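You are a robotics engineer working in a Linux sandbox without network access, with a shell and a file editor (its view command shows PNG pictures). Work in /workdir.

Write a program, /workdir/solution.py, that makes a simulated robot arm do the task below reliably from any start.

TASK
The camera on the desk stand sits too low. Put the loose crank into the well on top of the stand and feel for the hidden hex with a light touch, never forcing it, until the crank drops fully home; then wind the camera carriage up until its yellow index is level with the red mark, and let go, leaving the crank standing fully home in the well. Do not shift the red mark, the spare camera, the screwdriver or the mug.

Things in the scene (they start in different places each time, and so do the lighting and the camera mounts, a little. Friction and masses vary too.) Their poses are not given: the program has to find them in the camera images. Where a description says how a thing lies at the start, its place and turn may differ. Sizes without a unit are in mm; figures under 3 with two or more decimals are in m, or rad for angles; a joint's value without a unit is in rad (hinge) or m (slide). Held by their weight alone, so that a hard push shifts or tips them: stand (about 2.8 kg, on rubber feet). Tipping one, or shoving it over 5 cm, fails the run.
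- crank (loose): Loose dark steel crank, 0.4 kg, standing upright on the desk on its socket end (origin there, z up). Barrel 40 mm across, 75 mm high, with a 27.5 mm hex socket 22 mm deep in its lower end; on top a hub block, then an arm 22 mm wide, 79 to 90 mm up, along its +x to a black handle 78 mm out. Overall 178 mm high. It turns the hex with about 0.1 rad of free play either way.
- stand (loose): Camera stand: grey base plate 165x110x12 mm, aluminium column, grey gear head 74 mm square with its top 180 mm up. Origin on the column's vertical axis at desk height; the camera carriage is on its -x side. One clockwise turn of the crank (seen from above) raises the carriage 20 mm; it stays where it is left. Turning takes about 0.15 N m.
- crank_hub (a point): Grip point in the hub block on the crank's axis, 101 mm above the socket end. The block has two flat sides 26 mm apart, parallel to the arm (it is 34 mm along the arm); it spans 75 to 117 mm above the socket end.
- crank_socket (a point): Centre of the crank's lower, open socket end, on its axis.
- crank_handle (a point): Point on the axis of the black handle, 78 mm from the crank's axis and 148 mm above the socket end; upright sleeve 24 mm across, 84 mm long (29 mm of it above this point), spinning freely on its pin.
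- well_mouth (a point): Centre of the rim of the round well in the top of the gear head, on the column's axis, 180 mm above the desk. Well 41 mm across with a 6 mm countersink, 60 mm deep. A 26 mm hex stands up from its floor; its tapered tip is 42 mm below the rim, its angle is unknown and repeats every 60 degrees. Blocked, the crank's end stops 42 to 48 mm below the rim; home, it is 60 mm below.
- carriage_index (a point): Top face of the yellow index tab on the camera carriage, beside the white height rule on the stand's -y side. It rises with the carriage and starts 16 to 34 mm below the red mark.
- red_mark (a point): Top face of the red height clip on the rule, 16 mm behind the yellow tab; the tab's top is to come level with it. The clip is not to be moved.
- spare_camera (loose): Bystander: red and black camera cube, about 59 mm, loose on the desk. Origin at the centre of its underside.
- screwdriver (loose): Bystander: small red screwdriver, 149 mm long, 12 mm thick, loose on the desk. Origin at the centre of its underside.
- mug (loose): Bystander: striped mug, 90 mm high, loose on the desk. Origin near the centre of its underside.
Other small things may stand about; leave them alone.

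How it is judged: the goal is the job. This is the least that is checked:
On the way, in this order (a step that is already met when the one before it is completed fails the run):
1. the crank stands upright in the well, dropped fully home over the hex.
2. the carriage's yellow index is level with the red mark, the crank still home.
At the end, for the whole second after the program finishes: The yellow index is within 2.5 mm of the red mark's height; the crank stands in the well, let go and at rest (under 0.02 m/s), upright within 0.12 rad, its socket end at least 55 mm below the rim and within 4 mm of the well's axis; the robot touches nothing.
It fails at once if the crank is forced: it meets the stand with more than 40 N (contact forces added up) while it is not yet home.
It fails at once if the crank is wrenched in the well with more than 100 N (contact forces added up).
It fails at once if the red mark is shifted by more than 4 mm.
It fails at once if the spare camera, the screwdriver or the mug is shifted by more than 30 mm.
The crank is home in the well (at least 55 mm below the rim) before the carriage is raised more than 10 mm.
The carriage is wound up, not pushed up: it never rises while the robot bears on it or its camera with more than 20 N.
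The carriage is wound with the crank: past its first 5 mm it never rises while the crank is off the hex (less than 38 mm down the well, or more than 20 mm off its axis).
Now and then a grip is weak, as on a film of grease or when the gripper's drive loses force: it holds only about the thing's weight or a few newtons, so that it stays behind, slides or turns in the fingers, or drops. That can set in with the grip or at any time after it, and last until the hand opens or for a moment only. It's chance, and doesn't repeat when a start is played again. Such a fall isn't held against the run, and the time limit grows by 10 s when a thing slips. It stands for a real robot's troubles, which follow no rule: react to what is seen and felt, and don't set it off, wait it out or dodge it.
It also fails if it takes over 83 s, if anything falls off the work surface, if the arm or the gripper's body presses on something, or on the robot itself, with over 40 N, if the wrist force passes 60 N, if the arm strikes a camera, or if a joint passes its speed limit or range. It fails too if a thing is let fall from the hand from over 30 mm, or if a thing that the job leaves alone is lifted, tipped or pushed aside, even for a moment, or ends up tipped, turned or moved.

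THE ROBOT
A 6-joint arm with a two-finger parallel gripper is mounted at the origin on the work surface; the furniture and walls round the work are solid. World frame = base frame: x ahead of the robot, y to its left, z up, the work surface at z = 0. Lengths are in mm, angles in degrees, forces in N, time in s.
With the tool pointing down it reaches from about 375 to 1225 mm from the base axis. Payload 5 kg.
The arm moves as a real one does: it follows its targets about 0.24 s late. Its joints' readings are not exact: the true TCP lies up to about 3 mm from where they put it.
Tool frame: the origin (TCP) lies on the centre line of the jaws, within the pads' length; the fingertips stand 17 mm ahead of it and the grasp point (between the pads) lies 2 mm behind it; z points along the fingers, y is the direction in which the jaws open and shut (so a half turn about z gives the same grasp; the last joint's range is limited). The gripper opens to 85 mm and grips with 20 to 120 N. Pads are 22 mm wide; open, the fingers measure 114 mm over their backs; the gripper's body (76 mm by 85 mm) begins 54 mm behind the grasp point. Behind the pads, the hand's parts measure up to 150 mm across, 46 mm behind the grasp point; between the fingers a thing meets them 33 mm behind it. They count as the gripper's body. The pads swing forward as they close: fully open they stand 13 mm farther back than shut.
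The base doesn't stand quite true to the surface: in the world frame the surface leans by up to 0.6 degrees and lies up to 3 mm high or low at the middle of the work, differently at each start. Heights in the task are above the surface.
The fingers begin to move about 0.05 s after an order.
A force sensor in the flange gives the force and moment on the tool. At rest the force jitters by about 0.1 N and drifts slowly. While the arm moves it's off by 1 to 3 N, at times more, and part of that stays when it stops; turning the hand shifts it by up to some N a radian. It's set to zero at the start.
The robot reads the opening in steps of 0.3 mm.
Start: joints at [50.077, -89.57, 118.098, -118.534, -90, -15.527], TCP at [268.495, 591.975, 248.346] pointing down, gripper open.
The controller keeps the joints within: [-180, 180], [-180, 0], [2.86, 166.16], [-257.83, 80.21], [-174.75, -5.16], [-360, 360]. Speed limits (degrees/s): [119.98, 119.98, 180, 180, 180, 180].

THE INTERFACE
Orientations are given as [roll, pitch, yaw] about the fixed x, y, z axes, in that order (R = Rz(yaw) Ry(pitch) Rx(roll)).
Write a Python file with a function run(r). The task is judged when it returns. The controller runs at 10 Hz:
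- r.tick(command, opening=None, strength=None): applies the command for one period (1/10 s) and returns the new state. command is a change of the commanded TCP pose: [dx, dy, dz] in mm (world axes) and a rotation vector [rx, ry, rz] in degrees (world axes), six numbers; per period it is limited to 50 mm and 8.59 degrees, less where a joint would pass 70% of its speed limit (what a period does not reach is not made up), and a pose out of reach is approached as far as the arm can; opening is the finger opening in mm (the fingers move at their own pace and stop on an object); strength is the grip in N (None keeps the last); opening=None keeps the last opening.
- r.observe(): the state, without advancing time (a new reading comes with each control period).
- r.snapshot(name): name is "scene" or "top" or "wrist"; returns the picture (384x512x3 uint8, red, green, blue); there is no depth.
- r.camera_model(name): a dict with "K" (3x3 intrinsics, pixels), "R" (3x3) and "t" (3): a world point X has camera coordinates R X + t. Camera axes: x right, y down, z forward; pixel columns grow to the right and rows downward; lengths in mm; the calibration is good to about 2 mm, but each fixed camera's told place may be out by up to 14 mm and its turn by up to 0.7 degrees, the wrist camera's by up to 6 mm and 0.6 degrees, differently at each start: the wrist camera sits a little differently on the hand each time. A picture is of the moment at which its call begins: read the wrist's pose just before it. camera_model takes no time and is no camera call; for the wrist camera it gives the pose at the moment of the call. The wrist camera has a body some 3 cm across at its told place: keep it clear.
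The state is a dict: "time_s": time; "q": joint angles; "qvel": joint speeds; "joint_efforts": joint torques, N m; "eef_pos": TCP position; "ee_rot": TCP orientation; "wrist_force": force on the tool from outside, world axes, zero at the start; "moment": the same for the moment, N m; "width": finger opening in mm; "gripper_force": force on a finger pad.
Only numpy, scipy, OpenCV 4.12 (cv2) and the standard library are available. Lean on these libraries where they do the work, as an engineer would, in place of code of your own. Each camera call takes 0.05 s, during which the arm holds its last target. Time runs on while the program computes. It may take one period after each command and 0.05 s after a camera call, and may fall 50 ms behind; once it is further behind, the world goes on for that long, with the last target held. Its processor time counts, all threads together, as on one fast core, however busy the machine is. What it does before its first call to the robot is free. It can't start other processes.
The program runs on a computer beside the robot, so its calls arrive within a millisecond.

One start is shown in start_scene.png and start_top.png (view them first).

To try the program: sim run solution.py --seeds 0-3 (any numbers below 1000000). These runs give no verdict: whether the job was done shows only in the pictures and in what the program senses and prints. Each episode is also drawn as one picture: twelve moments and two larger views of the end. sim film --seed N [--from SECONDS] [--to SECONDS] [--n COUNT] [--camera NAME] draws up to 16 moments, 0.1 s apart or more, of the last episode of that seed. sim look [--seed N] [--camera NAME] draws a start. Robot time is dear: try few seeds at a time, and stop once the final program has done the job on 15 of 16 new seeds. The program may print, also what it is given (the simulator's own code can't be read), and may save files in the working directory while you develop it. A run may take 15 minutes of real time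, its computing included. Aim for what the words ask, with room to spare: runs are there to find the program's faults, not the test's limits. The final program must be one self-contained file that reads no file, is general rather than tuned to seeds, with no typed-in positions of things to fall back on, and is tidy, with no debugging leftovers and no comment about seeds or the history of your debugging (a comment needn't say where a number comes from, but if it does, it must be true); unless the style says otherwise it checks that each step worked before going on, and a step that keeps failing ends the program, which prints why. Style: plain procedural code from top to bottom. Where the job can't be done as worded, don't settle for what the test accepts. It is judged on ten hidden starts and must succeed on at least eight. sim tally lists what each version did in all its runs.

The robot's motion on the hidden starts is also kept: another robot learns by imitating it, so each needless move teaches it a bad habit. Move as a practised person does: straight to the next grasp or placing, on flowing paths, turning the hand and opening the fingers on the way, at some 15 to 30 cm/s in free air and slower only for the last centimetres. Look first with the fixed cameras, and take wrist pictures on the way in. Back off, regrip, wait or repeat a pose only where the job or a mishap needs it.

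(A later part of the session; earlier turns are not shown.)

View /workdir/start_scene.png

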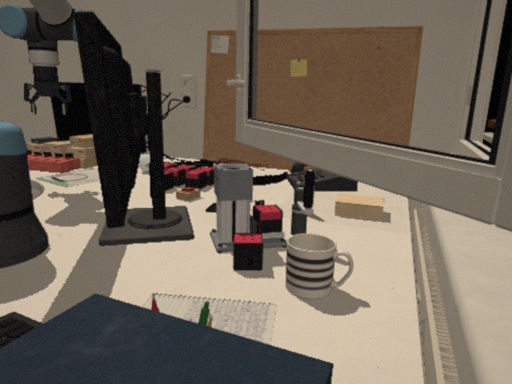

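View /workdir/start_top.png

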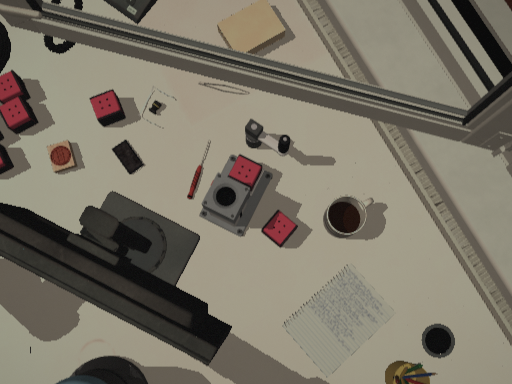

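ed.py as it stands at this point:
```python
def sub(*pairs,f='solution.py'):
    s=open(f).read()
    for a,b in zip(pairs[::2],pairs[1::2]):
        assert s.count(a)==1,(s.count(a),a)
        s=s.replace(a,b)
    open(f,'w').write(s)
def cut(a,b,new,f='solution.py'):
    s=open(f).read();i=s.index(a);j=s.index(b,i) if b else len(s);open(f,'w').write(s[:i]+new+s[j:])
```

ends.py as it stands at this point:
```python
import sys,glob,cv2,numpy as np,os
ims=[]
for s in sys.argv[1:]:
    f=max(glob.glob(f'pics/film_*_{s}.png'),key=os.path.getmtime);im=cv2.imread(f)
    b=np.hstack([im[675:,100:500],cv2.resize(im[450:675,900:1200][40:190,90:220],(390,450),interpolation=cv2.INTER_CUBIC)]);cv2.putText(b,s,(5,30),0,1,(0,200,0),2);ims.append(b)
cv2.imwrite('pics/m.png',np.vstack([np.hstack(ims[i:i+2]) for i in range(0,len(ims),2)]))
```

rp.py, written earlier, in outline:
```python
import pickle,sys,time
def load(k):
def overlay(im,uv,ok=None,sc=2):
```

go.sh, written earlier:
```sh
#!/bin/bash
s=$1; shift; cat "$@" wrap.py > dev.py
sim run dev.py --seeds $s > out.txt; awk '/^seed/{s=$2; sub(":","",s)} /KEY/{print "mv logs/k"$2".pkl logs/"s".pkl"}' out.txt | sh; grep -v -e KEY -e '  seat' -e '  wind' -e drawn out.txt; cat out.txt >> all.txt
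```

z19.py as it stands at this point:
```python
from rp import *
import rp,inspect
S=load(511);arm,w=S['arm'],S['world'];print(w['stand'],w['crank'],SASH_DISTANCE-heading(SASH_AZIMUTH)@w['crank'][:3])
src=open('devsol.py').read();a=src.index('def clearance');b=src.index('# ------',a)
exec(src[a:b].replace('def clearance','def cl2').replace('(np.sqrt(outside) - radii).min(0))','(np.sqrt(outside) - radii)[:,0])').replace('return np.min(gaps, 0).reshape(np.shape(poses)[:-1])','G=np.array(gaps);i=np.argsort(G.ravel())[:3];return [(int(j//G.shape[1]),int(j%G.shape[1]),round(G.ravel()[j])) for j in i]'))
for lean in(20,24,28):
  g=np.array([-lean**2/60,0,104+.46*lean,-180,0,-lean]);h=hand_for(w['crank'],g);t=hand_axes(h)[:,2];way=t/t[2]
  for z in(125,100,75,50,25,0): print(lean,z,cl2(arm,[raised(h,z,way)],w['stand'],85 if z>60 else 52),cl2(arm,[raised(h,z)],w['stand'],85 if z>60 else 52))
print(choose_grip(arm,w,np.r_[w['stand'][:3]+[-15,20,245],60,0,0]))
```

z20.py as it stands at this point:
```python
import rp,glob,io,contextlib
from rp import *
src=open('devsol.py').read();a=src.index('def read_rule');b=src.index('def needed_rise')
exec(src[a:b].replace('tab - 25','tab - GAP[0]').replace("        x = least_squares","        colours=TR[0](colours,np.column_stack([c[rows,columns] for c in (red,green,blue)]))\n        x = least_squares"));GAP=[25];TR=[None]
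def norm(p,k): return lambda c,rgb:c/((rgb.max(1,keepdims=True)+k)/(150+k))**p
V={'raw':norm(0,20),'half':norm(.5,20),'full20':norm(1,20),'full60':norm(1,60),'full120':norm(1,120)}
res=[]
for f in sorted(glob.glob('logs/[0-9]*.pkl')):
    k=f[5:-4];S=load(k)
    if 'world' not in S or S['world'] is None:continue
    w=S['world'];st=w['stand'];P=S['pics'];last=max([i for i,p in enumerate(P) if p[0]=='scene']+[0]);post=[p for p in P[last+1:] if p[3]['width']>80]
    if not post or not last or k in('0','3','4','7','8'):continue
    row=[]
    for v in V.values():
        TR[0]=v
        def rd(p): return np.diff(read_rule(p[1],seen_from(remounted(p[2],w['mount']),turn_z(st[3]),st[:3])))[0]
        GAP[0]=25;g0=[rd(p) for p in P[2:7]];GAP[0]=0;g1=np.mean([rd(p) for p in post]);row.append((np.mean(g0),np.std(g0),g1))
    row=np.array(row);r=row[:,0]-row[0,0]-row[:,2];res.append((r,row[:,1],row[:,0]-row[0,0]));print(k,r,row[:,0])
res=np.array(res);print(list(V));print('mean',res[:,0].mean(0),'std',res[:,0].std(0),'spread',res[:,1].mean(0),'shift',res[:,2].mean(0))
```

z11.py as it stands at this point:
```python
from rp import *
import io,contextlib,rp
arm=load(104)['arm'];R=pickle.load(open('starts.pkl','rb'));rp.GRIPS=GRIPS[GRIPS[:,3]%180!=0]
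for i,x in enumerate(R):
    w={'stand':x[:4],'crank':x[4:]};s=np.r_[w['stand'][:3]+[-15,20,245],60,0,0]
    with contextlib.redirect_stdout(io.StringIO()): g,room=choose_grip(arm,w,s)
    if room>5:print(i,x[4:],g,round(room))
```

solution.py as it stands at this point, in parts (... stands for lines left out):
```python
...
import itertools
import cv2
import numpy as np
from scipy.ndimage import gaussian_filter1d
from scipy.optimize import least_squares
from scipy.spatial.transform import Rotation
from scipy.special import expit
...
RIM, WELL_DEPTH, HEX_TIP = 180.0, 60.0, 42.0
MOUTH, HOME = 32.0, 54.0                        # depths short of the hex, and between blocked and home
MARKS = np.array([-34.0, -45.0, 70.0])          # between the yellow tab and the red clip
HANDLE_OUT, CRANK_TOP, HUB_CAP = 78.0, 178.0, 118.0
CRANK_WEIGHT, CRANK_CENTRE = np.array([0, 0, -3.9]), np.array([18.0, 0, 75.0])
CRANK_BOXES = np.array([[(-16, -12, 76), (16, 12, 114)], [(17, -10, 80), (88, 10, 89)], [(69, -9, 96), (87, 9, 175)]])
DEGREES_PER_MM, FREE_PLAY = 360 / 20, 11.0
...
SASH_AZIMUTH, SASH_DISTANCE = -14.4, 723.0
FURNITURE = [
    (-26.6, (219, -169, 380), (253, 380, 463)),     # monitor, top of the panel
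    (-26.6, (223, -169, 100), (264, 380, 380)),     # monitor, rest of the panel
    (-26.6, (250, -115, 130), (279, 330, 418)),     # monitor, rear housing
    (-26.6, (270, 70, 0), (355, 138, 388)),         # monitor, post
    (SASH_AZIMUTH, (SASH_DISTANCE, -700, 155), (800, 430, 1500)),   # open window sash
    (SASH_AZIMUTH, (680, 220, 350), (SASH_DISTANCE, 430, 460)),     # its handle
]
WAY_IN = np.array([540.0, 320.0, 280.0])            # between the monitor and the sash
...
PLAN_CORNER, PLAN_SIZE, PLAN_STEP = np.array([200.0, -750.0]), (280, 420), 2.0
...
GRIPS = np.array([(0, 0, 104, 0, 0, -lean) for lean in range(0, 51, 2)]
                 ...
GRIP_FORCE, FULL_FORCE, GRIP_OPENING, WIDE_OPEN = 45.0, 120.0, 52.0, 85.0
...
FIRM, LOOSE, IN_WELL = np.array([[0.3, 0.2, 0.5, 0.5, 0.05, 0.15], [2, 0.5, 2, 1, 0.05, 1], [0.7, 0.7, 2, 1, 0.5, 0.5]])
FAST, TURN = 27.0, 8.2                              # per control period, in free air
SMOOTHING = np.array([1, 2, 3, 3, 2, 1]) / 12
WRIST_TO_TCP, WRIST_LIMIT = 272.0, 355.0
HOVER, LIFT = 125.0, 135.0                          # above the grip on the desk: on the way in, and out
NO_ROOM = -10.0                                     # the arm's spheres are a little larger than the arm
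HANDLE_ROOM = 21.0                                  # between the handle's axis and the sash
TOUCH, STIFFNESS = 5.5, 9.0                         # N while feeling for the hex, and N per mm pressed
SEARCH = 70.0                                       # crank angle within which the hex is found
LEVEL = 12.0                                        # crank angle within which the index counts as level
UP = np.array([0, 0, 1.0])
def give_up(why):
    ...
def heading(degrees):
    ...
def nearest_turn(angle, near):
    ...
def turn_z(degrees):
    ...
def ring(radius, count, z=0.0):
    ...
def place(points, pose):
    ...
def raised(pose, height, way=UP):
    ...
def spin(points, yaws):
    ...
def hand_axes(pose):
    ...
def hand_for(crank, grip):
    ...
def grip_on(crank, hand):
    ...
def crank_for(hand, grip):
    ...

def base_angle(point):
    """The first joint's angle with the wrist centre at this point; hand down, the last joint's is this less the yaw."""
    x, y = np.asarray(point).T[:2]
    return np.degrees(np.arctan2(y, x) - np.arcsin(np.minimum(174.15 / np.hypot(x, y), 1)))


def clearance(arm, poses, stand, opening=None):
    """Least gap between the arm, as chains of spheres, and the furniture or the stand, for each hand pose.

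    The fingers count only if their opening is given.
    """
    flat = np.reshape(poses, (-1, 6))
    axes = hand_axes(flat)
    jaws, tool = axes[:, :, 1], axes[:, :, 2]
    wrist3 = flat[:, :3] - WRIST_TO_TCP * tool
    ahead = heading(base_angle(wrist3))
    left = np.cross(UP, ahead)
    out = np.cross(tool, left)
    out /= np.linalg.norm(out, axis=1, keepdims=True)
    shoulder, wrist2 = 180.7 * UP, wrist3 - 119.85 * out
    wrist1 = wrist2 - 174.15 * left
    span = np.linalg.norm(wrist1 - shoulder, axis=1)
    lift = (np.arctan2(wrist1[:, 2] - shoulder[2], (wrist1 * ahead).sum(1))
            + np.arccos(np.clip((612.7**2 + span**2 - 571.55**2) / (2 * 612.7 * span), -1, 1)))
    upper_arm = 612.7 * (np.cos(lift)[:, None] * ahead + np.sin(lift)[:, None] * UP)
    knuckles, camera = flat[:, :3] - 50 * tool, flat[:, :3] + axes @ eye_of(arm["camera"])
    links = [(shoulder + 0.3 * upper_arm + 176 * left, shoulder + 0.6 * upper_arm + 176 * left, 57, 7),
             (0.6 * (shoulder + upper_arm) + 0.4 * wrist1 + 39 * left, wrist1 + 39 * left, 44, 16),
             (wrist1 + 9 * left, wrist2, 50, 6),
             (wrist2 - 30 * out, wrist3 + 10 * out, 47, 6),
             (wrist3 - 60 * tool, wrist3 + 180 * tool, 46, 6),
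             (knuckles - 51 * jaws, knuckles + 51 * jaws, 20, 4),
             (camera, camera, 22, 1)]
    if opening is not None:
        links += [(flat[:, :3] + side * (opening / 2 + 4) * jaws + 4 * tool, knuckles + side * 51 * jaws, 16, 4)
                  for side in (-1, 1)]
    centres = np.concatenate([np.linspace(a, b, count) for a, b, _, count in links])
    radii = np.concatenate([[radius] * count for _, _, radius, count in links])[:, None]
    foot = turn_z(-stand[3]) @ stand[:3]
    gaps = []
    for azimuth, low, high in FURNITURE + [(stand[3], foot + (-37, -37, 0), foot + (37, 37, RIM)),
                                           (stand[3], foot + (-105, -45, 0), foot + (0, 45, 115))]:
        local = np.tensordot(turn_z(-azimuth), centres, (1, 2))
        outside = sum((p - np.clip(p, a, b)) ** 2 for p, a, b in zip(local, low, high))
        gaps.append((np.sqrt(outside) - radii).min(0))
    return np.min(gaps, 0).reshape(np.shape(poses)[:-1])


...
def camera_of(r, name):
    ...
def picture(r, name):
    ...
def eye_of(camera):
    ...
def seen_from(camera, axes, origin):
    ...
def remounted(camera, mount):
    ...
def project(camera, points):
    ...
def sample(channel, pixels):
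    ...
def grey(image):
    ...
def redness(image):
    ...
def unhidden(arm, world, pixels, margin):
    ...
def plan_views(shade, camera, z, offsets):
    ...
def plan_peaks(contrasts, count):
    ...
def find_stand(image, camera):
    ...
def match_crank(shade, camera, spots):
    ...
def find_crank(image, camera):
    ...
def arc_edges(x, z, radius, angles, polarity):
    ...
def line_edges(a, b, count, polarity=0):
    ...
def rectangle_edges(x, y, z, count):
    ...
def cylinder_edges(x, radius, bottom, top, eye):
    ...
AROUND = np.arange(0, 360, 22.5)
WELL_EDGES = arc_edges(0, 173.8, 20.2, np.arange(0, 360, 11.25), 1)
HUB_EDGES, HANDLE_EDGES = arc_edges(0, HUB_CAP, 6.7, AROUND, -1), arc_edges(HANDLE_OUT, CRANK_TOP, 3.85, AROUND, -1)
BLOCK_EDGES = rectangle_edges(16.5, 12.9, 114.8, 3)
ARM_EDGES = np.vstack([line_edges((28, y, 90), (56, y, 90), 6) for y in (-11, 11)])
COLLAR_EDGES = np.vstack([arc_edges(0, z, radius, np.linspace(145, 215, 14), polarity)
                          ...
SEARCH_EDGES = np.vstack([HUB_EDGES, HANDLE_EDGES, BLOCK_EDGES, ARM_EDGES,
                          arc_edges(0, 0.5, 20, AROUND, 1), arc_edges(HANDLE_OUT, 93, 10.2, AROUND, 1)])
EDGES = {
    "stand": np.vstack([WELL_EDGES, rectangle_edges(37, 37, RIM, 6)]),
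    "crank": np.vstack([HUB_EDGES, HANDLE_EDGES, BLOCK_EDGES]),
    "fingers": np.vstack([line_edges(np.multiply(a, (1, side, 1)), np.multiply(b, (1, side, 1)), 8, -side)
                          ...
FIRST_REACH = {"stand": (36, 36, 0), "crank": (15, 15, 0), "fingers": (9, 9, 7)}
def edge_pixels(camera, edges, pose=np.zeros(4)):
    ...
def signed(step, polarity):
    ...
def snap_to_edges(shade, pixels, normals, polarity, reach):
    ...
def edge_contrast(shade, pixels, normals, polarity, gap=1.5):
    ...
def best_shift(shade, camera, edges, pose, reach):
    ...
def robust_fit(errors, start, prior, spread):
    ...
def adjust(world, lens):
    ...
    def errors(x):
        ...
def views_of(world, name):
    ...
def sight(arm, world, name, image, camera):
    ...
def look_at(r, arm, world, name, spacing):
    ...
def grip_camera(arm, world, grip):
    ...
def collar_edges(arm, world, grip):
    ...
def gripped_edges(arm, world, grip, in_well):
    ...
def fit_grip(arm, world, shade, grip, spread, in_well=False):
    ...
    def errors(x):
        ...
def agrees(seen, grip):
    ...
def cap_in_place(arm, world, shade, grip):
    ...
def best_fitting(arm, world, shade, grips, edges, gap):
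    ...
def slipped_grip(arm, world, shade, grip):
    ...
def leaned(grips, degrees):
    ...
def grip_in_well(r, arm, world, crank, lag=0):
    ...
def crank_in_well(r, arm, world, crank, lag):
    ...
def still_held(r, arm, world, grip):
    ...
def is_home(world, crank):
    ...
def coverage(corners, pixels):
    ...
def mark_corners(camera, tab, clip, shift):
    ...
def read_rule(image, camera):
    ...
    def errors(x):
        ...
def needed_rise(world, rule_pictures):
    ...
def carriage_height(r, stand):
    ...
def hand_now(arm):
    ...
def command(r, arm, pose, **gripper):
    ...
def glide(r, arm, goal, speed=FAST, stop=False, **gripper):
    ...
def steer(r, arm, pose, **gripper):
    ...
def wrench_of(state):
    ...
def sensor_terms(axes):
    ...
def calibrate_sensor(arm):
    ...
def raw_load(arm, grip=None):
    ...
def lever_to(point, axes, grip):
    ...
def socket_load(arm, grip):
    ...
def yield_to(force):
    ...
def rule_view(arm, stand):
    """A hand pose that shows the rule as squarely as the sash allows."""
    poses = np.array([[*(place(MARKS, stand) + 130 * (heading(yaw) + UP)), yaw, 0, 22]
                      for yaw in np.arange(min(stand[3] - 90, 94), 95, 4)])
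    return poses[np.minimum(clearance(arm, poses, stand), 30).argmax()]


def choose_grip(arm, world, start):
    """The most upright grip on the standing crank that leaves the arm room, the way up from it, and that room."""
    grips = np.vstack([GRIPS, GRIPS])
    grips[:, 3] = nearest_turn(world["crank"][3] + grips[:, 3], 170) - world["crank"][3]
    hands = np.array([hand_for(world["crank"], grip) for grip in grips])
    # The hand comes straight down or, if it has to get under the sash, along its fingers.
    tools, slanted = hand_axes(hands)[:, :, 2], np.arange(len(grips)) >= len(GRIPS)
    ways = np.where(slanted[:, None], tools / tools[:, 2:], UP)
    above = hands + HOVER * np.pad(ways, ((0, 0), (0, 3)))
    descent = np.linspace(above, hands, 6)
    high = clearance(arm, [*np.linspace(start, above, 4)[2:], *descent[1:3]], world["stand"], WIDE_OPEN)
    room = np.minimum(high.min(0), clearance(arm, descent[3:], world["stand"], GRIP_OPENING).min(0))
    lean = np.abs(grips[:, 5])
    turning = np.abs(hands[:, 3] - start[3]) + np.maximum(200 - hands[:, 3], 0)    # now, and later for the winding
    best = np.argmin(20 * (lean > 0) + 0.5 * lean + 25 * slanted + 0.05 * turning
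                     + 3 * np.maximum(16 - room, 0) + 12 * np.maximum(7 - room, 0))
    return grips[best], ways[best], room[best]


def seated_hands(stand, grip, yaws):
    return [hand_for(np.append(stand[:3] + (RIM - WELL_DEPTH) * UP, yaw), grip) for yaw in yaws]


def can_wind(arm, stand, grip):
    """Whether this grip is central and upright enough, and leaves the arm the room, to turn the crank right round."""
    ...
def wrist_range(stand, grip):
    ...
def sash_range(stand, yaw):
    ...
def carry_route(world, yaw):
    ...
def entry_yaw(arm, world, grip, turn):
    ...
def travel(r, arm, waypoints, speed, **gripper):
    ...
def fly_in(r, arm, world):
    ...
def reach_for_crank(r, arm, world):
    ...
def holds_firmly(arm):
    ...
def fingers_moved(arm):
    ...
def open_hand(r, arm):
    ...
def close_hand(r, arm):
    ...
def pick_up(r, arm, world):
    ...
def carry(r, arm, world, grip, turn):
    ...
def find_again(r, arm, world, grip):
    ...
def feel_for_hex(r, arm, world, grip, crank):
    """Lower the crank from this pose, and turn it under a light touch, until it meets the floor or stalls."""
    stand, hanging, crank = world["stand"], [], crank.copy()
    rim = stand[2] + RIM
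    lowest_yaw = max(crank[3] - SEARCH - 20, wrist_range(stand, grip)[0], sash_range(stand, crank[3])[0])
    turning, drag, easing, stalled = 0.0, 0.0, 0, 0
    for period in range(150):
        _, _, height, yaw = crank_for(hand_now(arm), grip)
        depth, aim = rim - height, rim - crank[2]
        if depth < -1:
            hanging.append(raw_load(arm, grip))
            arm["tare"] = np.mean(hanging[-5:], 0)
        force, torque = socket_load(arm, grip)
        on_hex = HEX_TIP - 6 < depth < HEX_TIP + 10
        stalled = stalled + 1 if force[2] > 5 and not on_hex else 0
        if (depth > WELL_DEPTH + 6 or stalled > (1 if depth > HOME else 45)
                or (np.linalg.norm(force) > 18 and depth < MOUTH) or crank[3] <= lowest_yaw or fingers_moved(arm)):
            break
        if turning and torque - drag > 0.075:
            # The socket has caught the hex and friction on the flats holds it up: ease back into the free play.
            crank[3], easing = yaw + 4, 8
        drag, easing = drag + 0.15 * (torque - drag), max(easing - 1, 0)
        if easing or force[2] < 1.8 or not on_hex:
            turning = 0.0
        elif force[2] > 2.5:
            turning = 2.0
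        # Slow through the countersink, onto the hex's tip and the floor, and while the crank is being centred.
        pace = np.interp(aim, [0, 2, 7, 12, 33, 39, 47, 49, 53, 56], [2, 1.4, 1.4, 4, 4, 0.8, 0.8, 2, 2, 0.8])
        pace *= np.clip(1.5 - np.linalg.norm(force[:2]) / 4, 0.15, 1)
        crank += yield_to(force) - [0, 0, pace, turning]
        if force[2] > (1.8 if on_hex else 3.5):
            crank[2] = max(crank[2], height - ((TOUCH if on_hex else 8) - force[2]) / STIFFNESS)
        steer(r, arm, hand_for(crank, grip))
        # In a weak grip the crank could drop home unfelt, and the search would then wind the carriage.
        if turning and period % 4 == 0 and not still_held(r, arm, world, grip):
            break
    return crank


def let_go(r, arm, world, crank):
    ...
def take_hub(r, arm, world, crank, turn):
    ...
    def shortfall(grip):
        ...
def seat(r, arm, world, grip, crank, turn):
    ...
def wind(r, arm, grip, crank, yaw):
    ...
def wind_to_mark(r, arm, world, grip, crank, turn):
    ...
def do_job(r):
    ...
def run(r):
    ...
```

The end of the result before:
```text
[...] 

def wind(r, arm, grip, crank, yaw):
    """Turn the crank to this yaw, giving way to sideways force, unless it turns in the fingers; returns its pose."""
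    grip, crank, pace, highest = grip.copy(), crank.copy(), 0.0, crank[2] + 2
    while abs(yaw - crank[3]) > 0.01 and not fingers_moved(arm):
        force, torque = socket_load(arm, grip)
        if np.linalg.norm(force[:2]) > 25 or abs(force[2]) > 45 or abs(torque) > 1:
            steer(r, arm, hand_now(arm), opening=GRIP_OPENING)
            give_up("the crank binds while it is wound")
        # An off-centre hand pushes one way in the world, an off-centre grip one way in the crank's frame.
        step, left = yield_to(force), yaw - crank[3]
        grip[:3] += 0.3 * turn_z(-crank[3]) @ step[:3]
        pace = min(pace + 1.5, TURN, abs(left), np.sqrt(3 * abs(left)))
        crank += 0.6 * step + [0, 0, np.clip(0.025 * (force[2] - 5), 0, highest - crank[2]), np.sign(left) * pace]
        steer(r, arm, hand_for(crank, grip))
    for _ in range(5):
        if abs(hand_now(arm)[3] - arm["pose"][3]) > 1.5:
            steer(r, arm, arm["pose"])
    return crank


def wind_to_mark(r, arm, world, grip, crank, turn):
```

```bash
cd /workdir && python - <<'E'
from ed import *
sub('''        # In a weak grip the crank could drop home unfelt, and the search would then wind the carriage.
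        if turning and period % 4 == 0 and not''','''        # A crank that slid in the fingers would meet the hex early, or drop home unfelt and wind the carriage.
        if period % 4 == 3 and not''',f='devsol.py')
E
grep -v '# DEV' devsol.py > solution.py; python -c "import solution"; md5sum solution.py; sim run solution.py --seeds 600-605 | grep -v drawn; python ends.py 600 601 602 603 604 605
```

View /workdir/pics/m.png

```text
d7cce77d0d6c7f8743c54c2add46ebe6  solution.py
seed 600: ran (27.4 s)
  peaks (forces smoothed over 0.04 s; joint_speed as a share of its limit): {'wrist_N': 13.45, 'joint_speed': 0.6}
  printed:
    The carriage had 28.8 mm to go; the scene camera saw it rise 27.6 mm.
seed 601: stopped at 5.92 s: the arm or the gripper's body pressed on something with over 40 N (arm upper on monitor_right_c0) (5.92 s)
  peaks (forces smoothed over 0.04 s; joint_speed as a share of its limit): {'wrist_N': 2.25, 'joint_speed': 0.29}
seed 602: stopped at 6.23 s: the arm or the gripper's body pressed on something with over 40 N (arm upper on monitor_right_c0) (6.23 s)
  peaks (forces smoothed over 0.04 s; joint_speed as a share of its limit): {'wrist_N': 1.14, 'joint_speed': 0.3}
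seed 603: stopped at 5.60 s: the arm or the gripper's body pressed on something with over 40 N (arm upper on monitor_right_c0) (5.6 s)
  peaks (forces smoothed over 0.04 s; joint_speed as a share of its limit): {'wrist_N': 3.06, 'joint_speed': 0.37}
seed 604: ran (26.75 s)
  peaks (forces smoothed over 0.04 s; joint_speed as a share of its limit): {'wrist_N': 9.69, 'joint_speed': 0.45}
  printed:
    The carriage had 27.9 mm to go; the scene camera saw it rise 27.5 mm.
seed 605: ran (29.1 s)
  peaks (forces smoothed over 0.04 s; joint_speed as a share of its limit): {'wrist_N': 13.7, 'joint_speed': 0.57}
  printed:
    The carriage had 23.2 mm to go; the scene camera saw it rise 22.7 mm.
6 run
```

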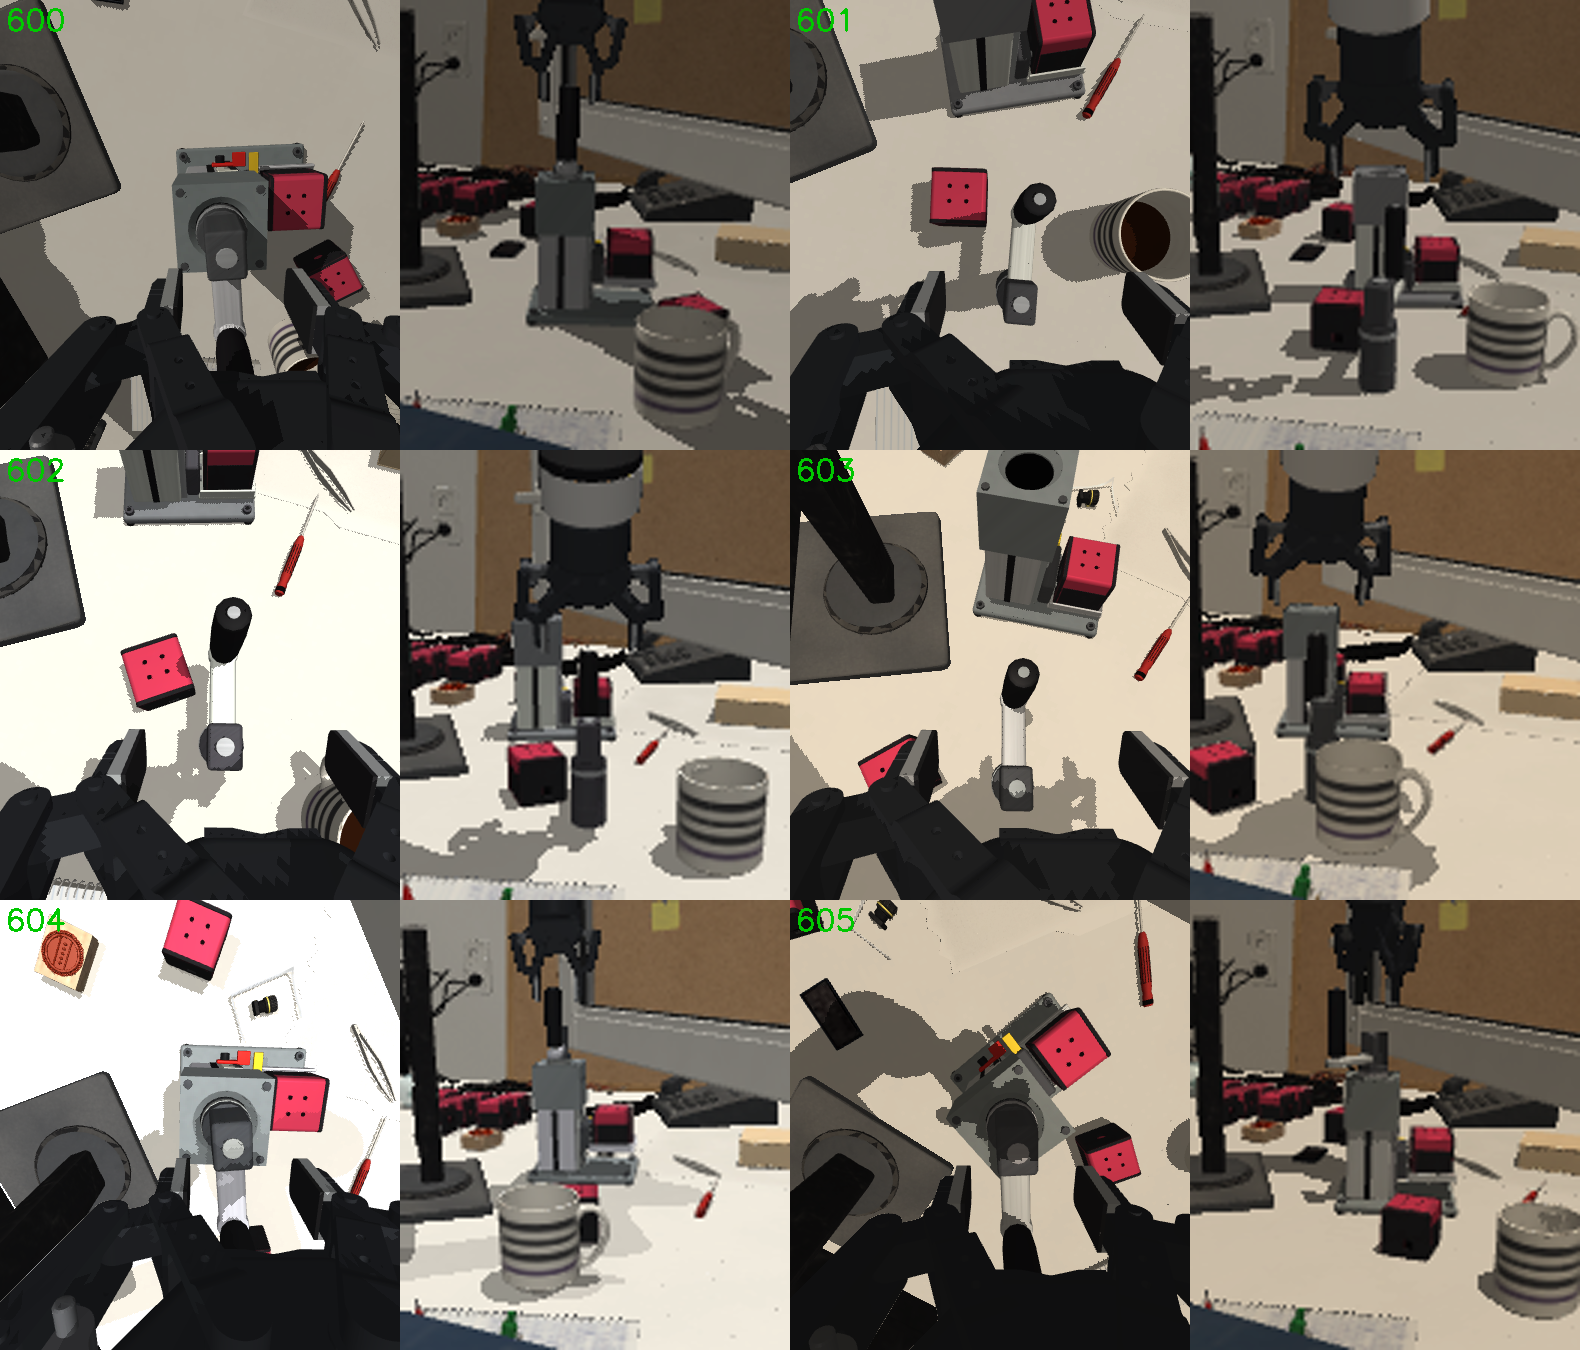

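```bash
cd /workdir && cp pics/film_*_602.png pics/f602.png; ./go.sh 601-603 devsol.py; cat > z21.py <<'E'
from rp import *
src=open('devsol.py').read();a=src.index('def clearance');b=src.index('# ------',a)
exec(src[a:b].replace('def clearance','def cl2').replace('(np.sqrt(outside) - radii).min(0))','(np.sqrt(outside) - radii)[:,0])').replace('return np.min(gaps, 0).reshape(np.shape(poses)[:-1])','G=np.array(gaps);i=np.argsort(G.ravel())[:2];u=G[:4,:7];return [(int(j//G.shape[1]),int(j%G.shape[1]),round(G.ravel()[j])) for j in i],"upper",np.unravel_index(u.argmin(),u.shape)[1].item(),round(u.min()),np.degrees(lift).round(1),base_angle(wrist3).round(1)'))
if __name__=='__main__':
  for k in sys.argv[1:]:
    S=load(k);arm,w=S['arm'],S['world'];print(k,w['crank'])
    for c,s in S['log'][-3:]:
        arm['state']=s;h=hand_now(arm);print(' ',s['time_s'],h,np.array(s['q'])[:3],np.array(s['joint_efforts'])[:2],cl2(arm,[h],w['stand']))
E
python z21.py 601 602 603
```

View /workdir/pics/f602.png

```text
seed 601: stopped at 5.92 s: the arm or the gripper's body pressed on something with over 40 N (arm upper on monitor_right_c0) (5.92 s)
  peaks (forces smoothed over 0.04 s; joint_speed as a share of its limit): {'wrist_N': 2.25, 'joint_speed': 0.29}
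  printed:
    grip [  0.   0. 104.   0.   0. -20.] [0. 0. 1.] 16 [ 330.  -433.2  104.    38.     0.   -20. ]
    grip [  0.   0. 104.   0.   0. -20.] [0. 0. 1.] 16 [ 330.  -433.2  104.    38.     0.   -20. ]
    grip [  0.   0. 104.   0.   0. -22.] [0. 0. 1.] 14 [ 349.71 -427.58  104.     38.      0.    -22.  ]
    grip [  0.   0. 104.  -0.   0. -24.] [0. 0. 1.] 16 [ 346.54 -426.4   108.81   37.25    0.    -24.  ]
seed 602: stopped at 6.23 s: the arm or the gripper's body pressed on something with over 40 N (arm upper on monitor_right_c0) (6.23 s)
  peaks (forces smoothed over 0.04 s; joint_speed as a share of its limit): {'wrist_N': 1.14, 'joint_speed': 0.3}
  printed:
    grip [  0.   0. 104.   0.   0. -26.] [0. 0. 1.] 16 [ 378.  -405.2  104.    48.     0.   -26. ]
    grip [  0.   0. 104.   0.   0. -26.] [0. 0. 1.] 16 [ 378.  -405.2  104.    48.     0.   -26. ]
    grip [  0.   0. 104.   0.   0. -28.] [0. 0. 1.] 16 [ 386.46 -397.    104.     48.      0.    -28.  ]
seed 603: stopped at 5.60 s: the arm or the gripper's body pressed on something with over 40 N (arm upper on monitor_right_c0) (5.6 s)
  peaks (forces smoothed over 0.04 s; joint_speed as a share of its limit): {'wrist_N': 3.06, 'joint_speed': 0.37}
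  printed:
    grip [  0.   0. 104.   0.   0. -40.] [0. 0. 1.] 13 [ 348.  -324.8  104.    56.     0.   -40. ]
    grip [  0.   0. 104.   0.   0. -40.] [0. 0. 1.] 13 [ 348.  -324.8  104.    56.     0.   -40. ]
    grip [  0.   0. 104.   0.   0. -36.] [0. 0. 1.] 15 [ 350.33 -346.59  104.     56.      0.    -36.  ]
3 run
601 [ 346.58 -426.43    4.66   37.22]
  5.6 [ 396.39 -353.84  234.16   48.69    0.03  -14.51] [ -68.01 -100.76  129.08] [  2.6  -22.82] ([(0, 20, 40), (0, 19, 41)], 'upper', 0, 73, array([100.8]), array([-68.]))
  5.7 [ 384.34 -373.3   232.51   45.88    0.02  -16.48] [ -71.13 -100.04  128.76] [  4.98 -24.85] ([(0, 19, 44), (0, 20, 45)], 'upper', 0, 63, array([100.1]), array([-71.1]))
  5.85 [ 369.   -397.63  229.16   42.37    0.01  -18.94] [-74.9  -98.93 128.36] [  8.28 -29.97] ([(0, 0, 51), (0, 1, 53)], 'upper', 0, 51, array([99.]), array([-74.9]))
602 [ 387.6  -397.88    2.25   47.68]
  5.9 [ 394.43 -380.79  224.17   49.68    0.01  -26.46] [-74.1  -96.15 126.66] [  5.57 -31.56] ([(0, 0, 47), (0, 1, 48)], 'upper', 0, 47, array([96.2]), array([-74.1]))
  6.0 [ 391.1  -387.79  219.49   48.96   -0.    -27.1 ] [-74.97 -95.47 126.67] [  3.89 -29.78] ([(0, 0, 44), (0, 1, 44)], 'upper', 0, 44, array([95.5]), array([-75.]))
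  6.15 [ 388.12 -394.03  208.2    48.31    0.    -27.7 ] [-75.74 -94.41 127.11] [  2.93 -32.58] ([(0, 0, 40), (0, 1, 40)], 'upper', 0, 40, array([94.5]), array([-75.7]))
603 [ 351.25 -347.79   -0.79   56.82]
  5.3 [ 389.58 -271.92  233.31   60.43    0.25  -25.35] [ -68.67 -104.54  131.59] [  3.41 -14.32] ([(0, 24, 24), (0, 21, 26)], 'upper', 0, 80, array([104.6]), array([-68.7]))
  5.4 [ 379.24 -292.09  231.87   59.26    0.21  -28.22] [ -72.   -102.98  130.7 ] [  5.72 -19.01] ([(0, 20, 35), (0, 25, 36)], 'upper', 0, 68, array([103.]), array([-72.]))
  5.5 [ 369.9  -310.15  229.78   58.2     0.17  -30.78] [ -74.8  -101.38  129.86] [  7.92 -24.13] ([(0, 20, 46), (0, 19, 46)], 'upper', 0, 57, array([101.5]), array([-74.8]))
```

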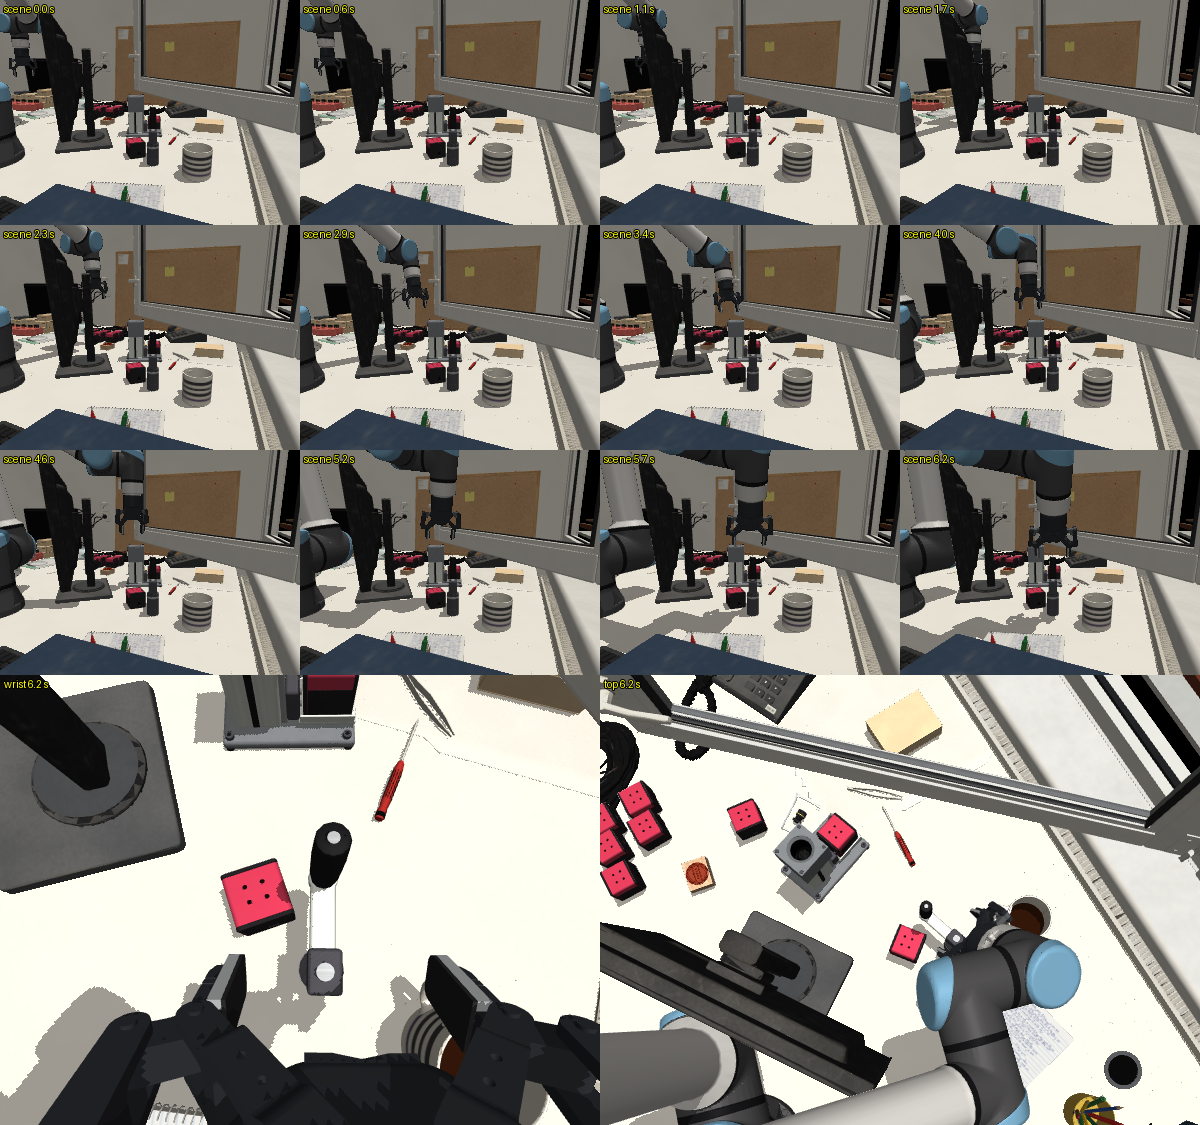

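```bash
cd /workdir && python - <<'E'
import pickle,glob,numpy as np
print(sorted((round(min(s['q'][0] for c,s in pickle.load(open(f,'rb'))['log']),1),f[5:-4]) for f in glob.glob('logs/[0-9]*.pkl'))[:12])
from ed import *
sub('''    gaps = []
''','''    gaps = [3 * (base - BASE_LIMIT) + NO_ROOM]      # the shoulder's housing
''','''    ahead = heading(base_angle(wrist3))
''','''    base = base_angle(wrist3)
    ahead = heading(base)
''','''WAY_IN = ''','''BASE_LIMIT = -75.0                                  # first joint's angle at which the shoulder nears the monitor
WAY_IN = ''',f='devsol.py')
E
cat > z22.py <<'E'
from rp import *
import io,contextlib,rp,glob
arm=load(104)['arm'];R=list(pickle.load(open('starts.pkl','rb')));names=list(range(24))
for f in glob.glob('logs/[0-9][0-9][0-9].pkl'):
    w=load(f[5:-4])['world'];R.append(np.r_[w['stand'],w['crank']]);names.append(f[5:-4])
R=np.array(R);np.save('R.npy',R)
def pl(x):
    w={'stand':x[:4],'crank':x[4:]};s=np.r_[w['stand'][:3]+[-15,20,245],60,0,0]
    with contextlib.redirect_stdout(io.StringIO()): return choose_grip(arm,w,s)
for n,x in zip(names,R):
    g,way,room=pl(x)
    if g[5] or room<12: print(n,x[[4,5,7]].round(),g[[3,5]],way[:2].any(),round(room))
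rng=np.random.default_rng(0);out=[]
for n in range(1500):
    x=R[rng.integers(len(R))].copy();x[4:6]+=rng.normal(0,15,2);x[7]=rng.uniform(0,360)
    if np.hypot(*(x[4:6]-x[:2]))<105 or SASH_DISTANCE-heading(SASH_AZIMUTH)@(x[4:7]+78*heading(x[7]))<15: continue
    g,way,room=pl(x);out.append([x[4],x[5],x[7],room,g[3]%360,g[5]])
o=np.array(out);print(len(o),[(t,(o[:,3]<t).mean().round(3)) for t in(5,0,-5,-10,-25)])
import matplotlib;matplotlib.use('Agg');import matplotlib.pyplot as P
f,a=P.subplots(1,2,figsize=(16,7));b=o[:,3]<3
a[0].scatter(o[:,0],o[:,1],s=3,c='gray');a[0].quiver(o[b,0],o[b,1],np.cos(np.radians(o[b,2])),np.sin(np.radians(o[b,2])),o[b,3],cmap='jet',clim=(-20,5));a[0].scatter(R[:,4],R[:,5],c='k');a[0].axis('equal')
a[1].scatter(o[:,2],o[:,3],s=5);P.savefig('pics/m.png')
E
python z22.py
```

```text
[(np.float64(-75.7), '602'), (np.float64(-74.9), '601'), (np.float64(-74.8), '603'), (np.float64(-65.2), '13'), (np.float64(-63.3), '305'), (np.float64(-61.2), '11'), (np.float64(-61.1), '103'), (np.float64(-60.9), '100'), (np.float64(-60.4), '510'), (np.float64(-60.2), '102'), (np.float64(-59.1), '104'), (np.float64(-58.8), '18')]
2 [ 450. -341.   10.] [180.  -4.] False 16
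3 [ 342. -399.  106.] [  0. -14.] False 7
6 [ 457. -338.  346.] [-180.   -4.] False 23
7 [ 460. -272.  256.] [-180.  -26.] False 16
10 [ 360. -317.  338.] [-180.  -22.] False 18
11 [ 355. -272.  288.] [-180.  -28.] False -3
13 [ 328. -313.  306.] [-180.  -28.] False 9
18 [ 417. -372.  148.] [ 0. -8.] False 23
19 [ 480. -299.  144.] [0. 0.] False 11
20 [ 402. -395.   70.] [  0. -16.] False 11
22 [ 471. -300.  216.] [ 0. -6.] False 16
603 [ 351. -348.   57.] [  0. -24.] False -13
304 [ 394. -408.   42.] [180. -28.] False 16
305 [ 392. -428.  332.] [-180.   -6.] False 19
602 [ 388. -398.   48.] [180. -28.] False -2
601 [ 347. -426.   37.] [180. -28.] False -4
303 [ 370. -425.   23.] [180. -18.] False 16
102 [ 418. -412.  177.] [ 0. -4.] False 19
101 [ 424. -244.  302.] [-180.  -22.] False 1
201 [ 609. -332.  203.] [-180.  -18.] True 7
103 [ 353. -374.  152.] [  0. -18.] False 19
511 [ 630. -324.  187.] [-180.  -28.] True 1
104 [ 492. -483.  155.] [0. 0.] False 10
1426 [(5, np.float64(0.133)), (0, np.float64(0.099)), (-5, np.float64(0.072)), (-10, np.float64(0.052)), (-25, np.float64(0.011))]
Traceback (most recent call last):
  File "/workdir/z22.py", line 19, in <module>
    import matplotlib;matplotlib.use('Agg');import matplotlib.pyplot as P
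    ^^^^^^^^^^^^^^^^^
ModuleNotFoundError: No module named 'matplotlib'
```

```bash
cd /workdir && cat > z23.py <<'E'
from rp import *
import io,contextlib,rp
arm=load(104)['arm'];R=np.load('R.npy');G0=GRIPS.copy()
def pl(x):
    w={'stand':x[:4],'crank':x[4:]};s=np.r_[w['stand'][:3]+[-15,20,245],60,0,0]
    with contextlib.redirect_stdout(io.StringIO()): return choose_grip(arm,w,s)
rng=np.random.default_rng(0);X=[]
while len(X)<900:
    x=R[rng.integers(len(R))].copy();x[4:6]+=rng.normal(0,12,2);x[7]=rng.uniform(0,360)
    if np.hypot(*(x[4:6]-x[:2]))<105 or SASH_DISTANCE-heading(SASH_AZIMUTH)@(x[4:7]+78*heading(x[7]))<15: continue
    X.append(x)
X=np.array(X);bad=np.array([pl(x)[2]<5 for x in X]);print(bad.mean())
hi=lambda z:np.array([(0,0,z,0,0,-l) for l in range(0,51,2)]+[(-l**2/60,0,z,180,0,-l) for l in range(0,29,2) if z>104+.46*l],float)
cross=np.array([(0,0,113,s,0,-l) for s in(90,270) for l in range(45,61,3)],float)
for n,G in dict(base=G0,z114=np.vstack([G0,hi(114)]),z120=np.vstack([G0,hi(120)]),cross=np.vstack([G0,cross]),both=np.vstack([G0,hi(120),cross])).items():
    rp.GRIPS=G;r=np.array([pl(x)[2] for x in X[bad]]);print(n,[(t,round((r<t).sum()/len(X),3)) for t in(5,0,-5,-10,-20)],[round(pl(x)[2]) for x in R if round(x[4]) in(351,388,347,355)])
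    if n=='z120': print(np.c_[X[bad][:,[4,5,7]],r][r<-3].round().astype(int).tolist())
E
python z23.py
```

```text
0.13333333333333333
base [(5, np.float64(0.133)), (0, np.float64(0.104)), (-5, np.float64(0.079)), (-10, np.float64(0.057)), (-20, np.float64(0.021))] [-3, -13, -2, -4]
z114 [(5, np.float64(0.129)), (0, np.float64(0.101)), (-5, np.float64(0.074)), (-10, np.float64(0.052)), (-20, np.float64(0.02))] [-3, -13, -1, -4]
z120 [(5, np.float64(0.124)), (0, np.float64(0.099)), (-5, np.float64(0.071)), (-10, np.float64(0.051)), (-20, np.float64(0.019))] [-1, -12, -1, -4]
[[329, -302, 240, -22], [607, -326, 241, -13], [446, -256, 236, -8], [616, -310, 280, -5], [388, -253, 61, -12], [336, -415, 242, -4], [487, -300, 339, -5], [378, -319, 238, -23], [362, -383, 240, -3], [357, -310, 40, -23], [644, -312, 182, -12], [351, -259, 196, -13], [365, -321, 66, -6], [373, -313, 68, -4], [338, -393, 40, -15], [623, -346, 216, -19], [363, -306, 222, -8], [362, -263, 231, -41], [342, -302, 262, -14], [357, -333, 237, -14], [316, -299, 1, -14], [319, -293, 273, -17], [351, -359, 63, -7], [305, -309, 45, -33], [339, -262, 234, -44], [619, -325, 70, -20], [349, -253, 33, -44], [339, -375, 237, -10], [325, -315, 85, -4], [340, -307, 216, -7], [366, -274, 37, -35], [327, -403, 40, -15], [597, -321, 73, -6], [329, -350, 31, -24], [626, -342, 114, -20], [334, -402, 31, -12], [621, -337, 156, -5], [606, -300, 242, -5], [329, -326, 246, -14], [358, -350, 238, -9], [356, -257, 270, -30], [366, -295, 257, -19], [347, -385, 71, -4], [331, -295, 58, -19], [321, -301, 358, -8], [349, -382, 236, -8], [362, -260, 310, -8], [636, -328, 246, -20], [363, -280, 228, -34], [324, -312, 278, -5], [352, -266, 59, -19], [345, -377, 59, -8], [425, -250, 239, -34], [337, -426, 239, -3], [334, -333, 45, -20], [327, -340, 42, -19], [348, -327, 25, -14], [629, -325, 109, -20], [359, -295, 251, -24], [637, -335, 240, -20], [345, -414, 234, -4], [322, -306, 252, -16], [360, -358, 55, -9], [405, -232, 235, -28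], [353, -263, 61, -18], [327, -403, 80, -4], [363, -249, 221, -26], [340, -271, 279, -21], [332, -266, 206, -13], [453, -240, 46, -3], [354, -263, 272, -26], [338, -295, 212, -6], [357, -264, 186, -6], [338, -399, 30, -8], [344, -326, 249, -8], [368, -284, 54, -18]]
cross [(5, np.float64(0.088)), (0, np.float64(0.057)), (-5, np.float64(0.036)), (-10, np.float64(0.021)), (-20, np.float64(0.004))] [-3, 10, -2, -4]
both [(5, np.float64(0.08)), (0, np.float64(0.053)), (-5, np.float64(0.032)), (-10, np.float64(0.02)), (-20, np.float64(0.004))] [-1, 10, -1, -4]
```

```bash
cd /workdir && sed -i '/^for n,G in dict/,$d' z23.py && cat >> z23.py <<'E'
src=open('devsol.py').read();a=src.index('def choose_grip');b=src.index('def seated_hands')
ro=lambda *rs:np.vstack([G0]+[G0+[0,0,0,0,s*r,0] for r in rs for s in(-1,1)])
for mode in('keep','unroll'):
  t=src[a:b].replace('25 * slanted','25 * slanted + 10*(grips[:,4]!=0)+3*abs(grips[:,4])')
  if mode=='unroll':t=t.replace('    descent =','    above[:,4]=0\n    descent =')
  exec(t,vars(rp));choose_grip=rp.choose_grip
  for n,G in dict(r6=ro(3,6),r10=ro(5,10),r14=ro(5,10,14)).items():
    rp.GRIPS=G;o=[pl(x) for x in X[bad]];r=np.array([a[2] for a in o]);print(mode,n,[(t,float(round((r<t).sum()/len(X),3))) for t in(5,0,-5,-10,-20)],[(pl(x)[0][3:].round().tolist(),round(pl(x)[2])) for x in R if round(x[4]) in(351,388,347,355)])
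  print('rolled share',np.mean([pl(x)[0][4]!=0 for x in X[:300]]))
E
python z23.py
```

```text
0.13333333333333333
keep r6 [(5, 0.091), (0, 0.068), (-5, 0.047), (-10, 0.033), (-20, 0.007)] [([-180.0, 3.0, -28.0], 2), ([0.0, 6.0, -22.0], -5), ([180.0, -6.0, -18.0], 16), ([180.0, -6.0, -28.0], 15)]
keep r10 [(5, 0.068), (0, 0.043), (-5, 0.03), (-10, 0.02), (-20, 0.002)] [([-180.0, 5.0, -26.0], 1), ([0.0, 10.0, -22.0], -1), ([-0.0, 10.0, 0.0], 21), ([180.0, -10.0, 0.0], 11)]
keep r14 [(5, 0.043), (0, 0.031), (-5, 0.019), (-10, 0.01), (-20, 0.001)] [([-180.0, 5.0, -26.0], 1), ([0.0, 14.0, -18.0], 6), ([-0.0, 10.0, 0.0], 21), ([180.0, -10.0, 0.0], 11)]
rolled share 0.16333333333333333
unroll r6 [(5, 0.103), (0, 0.082), (-5, 0.057), (-10, 0.034), (-20, 0.008)] [([-180.0, 3.0, -28.0], 2), ([0.0, 6.0, -20.0], -10), ([180.0, -6.0, -18.0], 16), ([180.0, -6.0, -28.0], 15)]
unroll r10 [(5, 0.09), (0, 0.053), (-5, 0.034), (-10, 0.024), (-20, 0.004)] [([-180.0, 5.0, -26.0], 1), ([0.0, 10.0, -18.0], -6), ([-0.0, 10.0, 0.0], 21), ([180.0, -10.0, -12.0], 17)]
unroll r14 [(5, 0.059), (0, 0.037), (-5, 0.023), (-10, 0.014), (-20, 0.002)] [([-180.0, 5.0, -26.0], 1), ([0.0, 14.0, -14.0], -1), ([-0.0, 10.0, 0.0], 21), ([180.0, -10.0, -12.0], 17)]
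rolled share 0.14666666666666667
```

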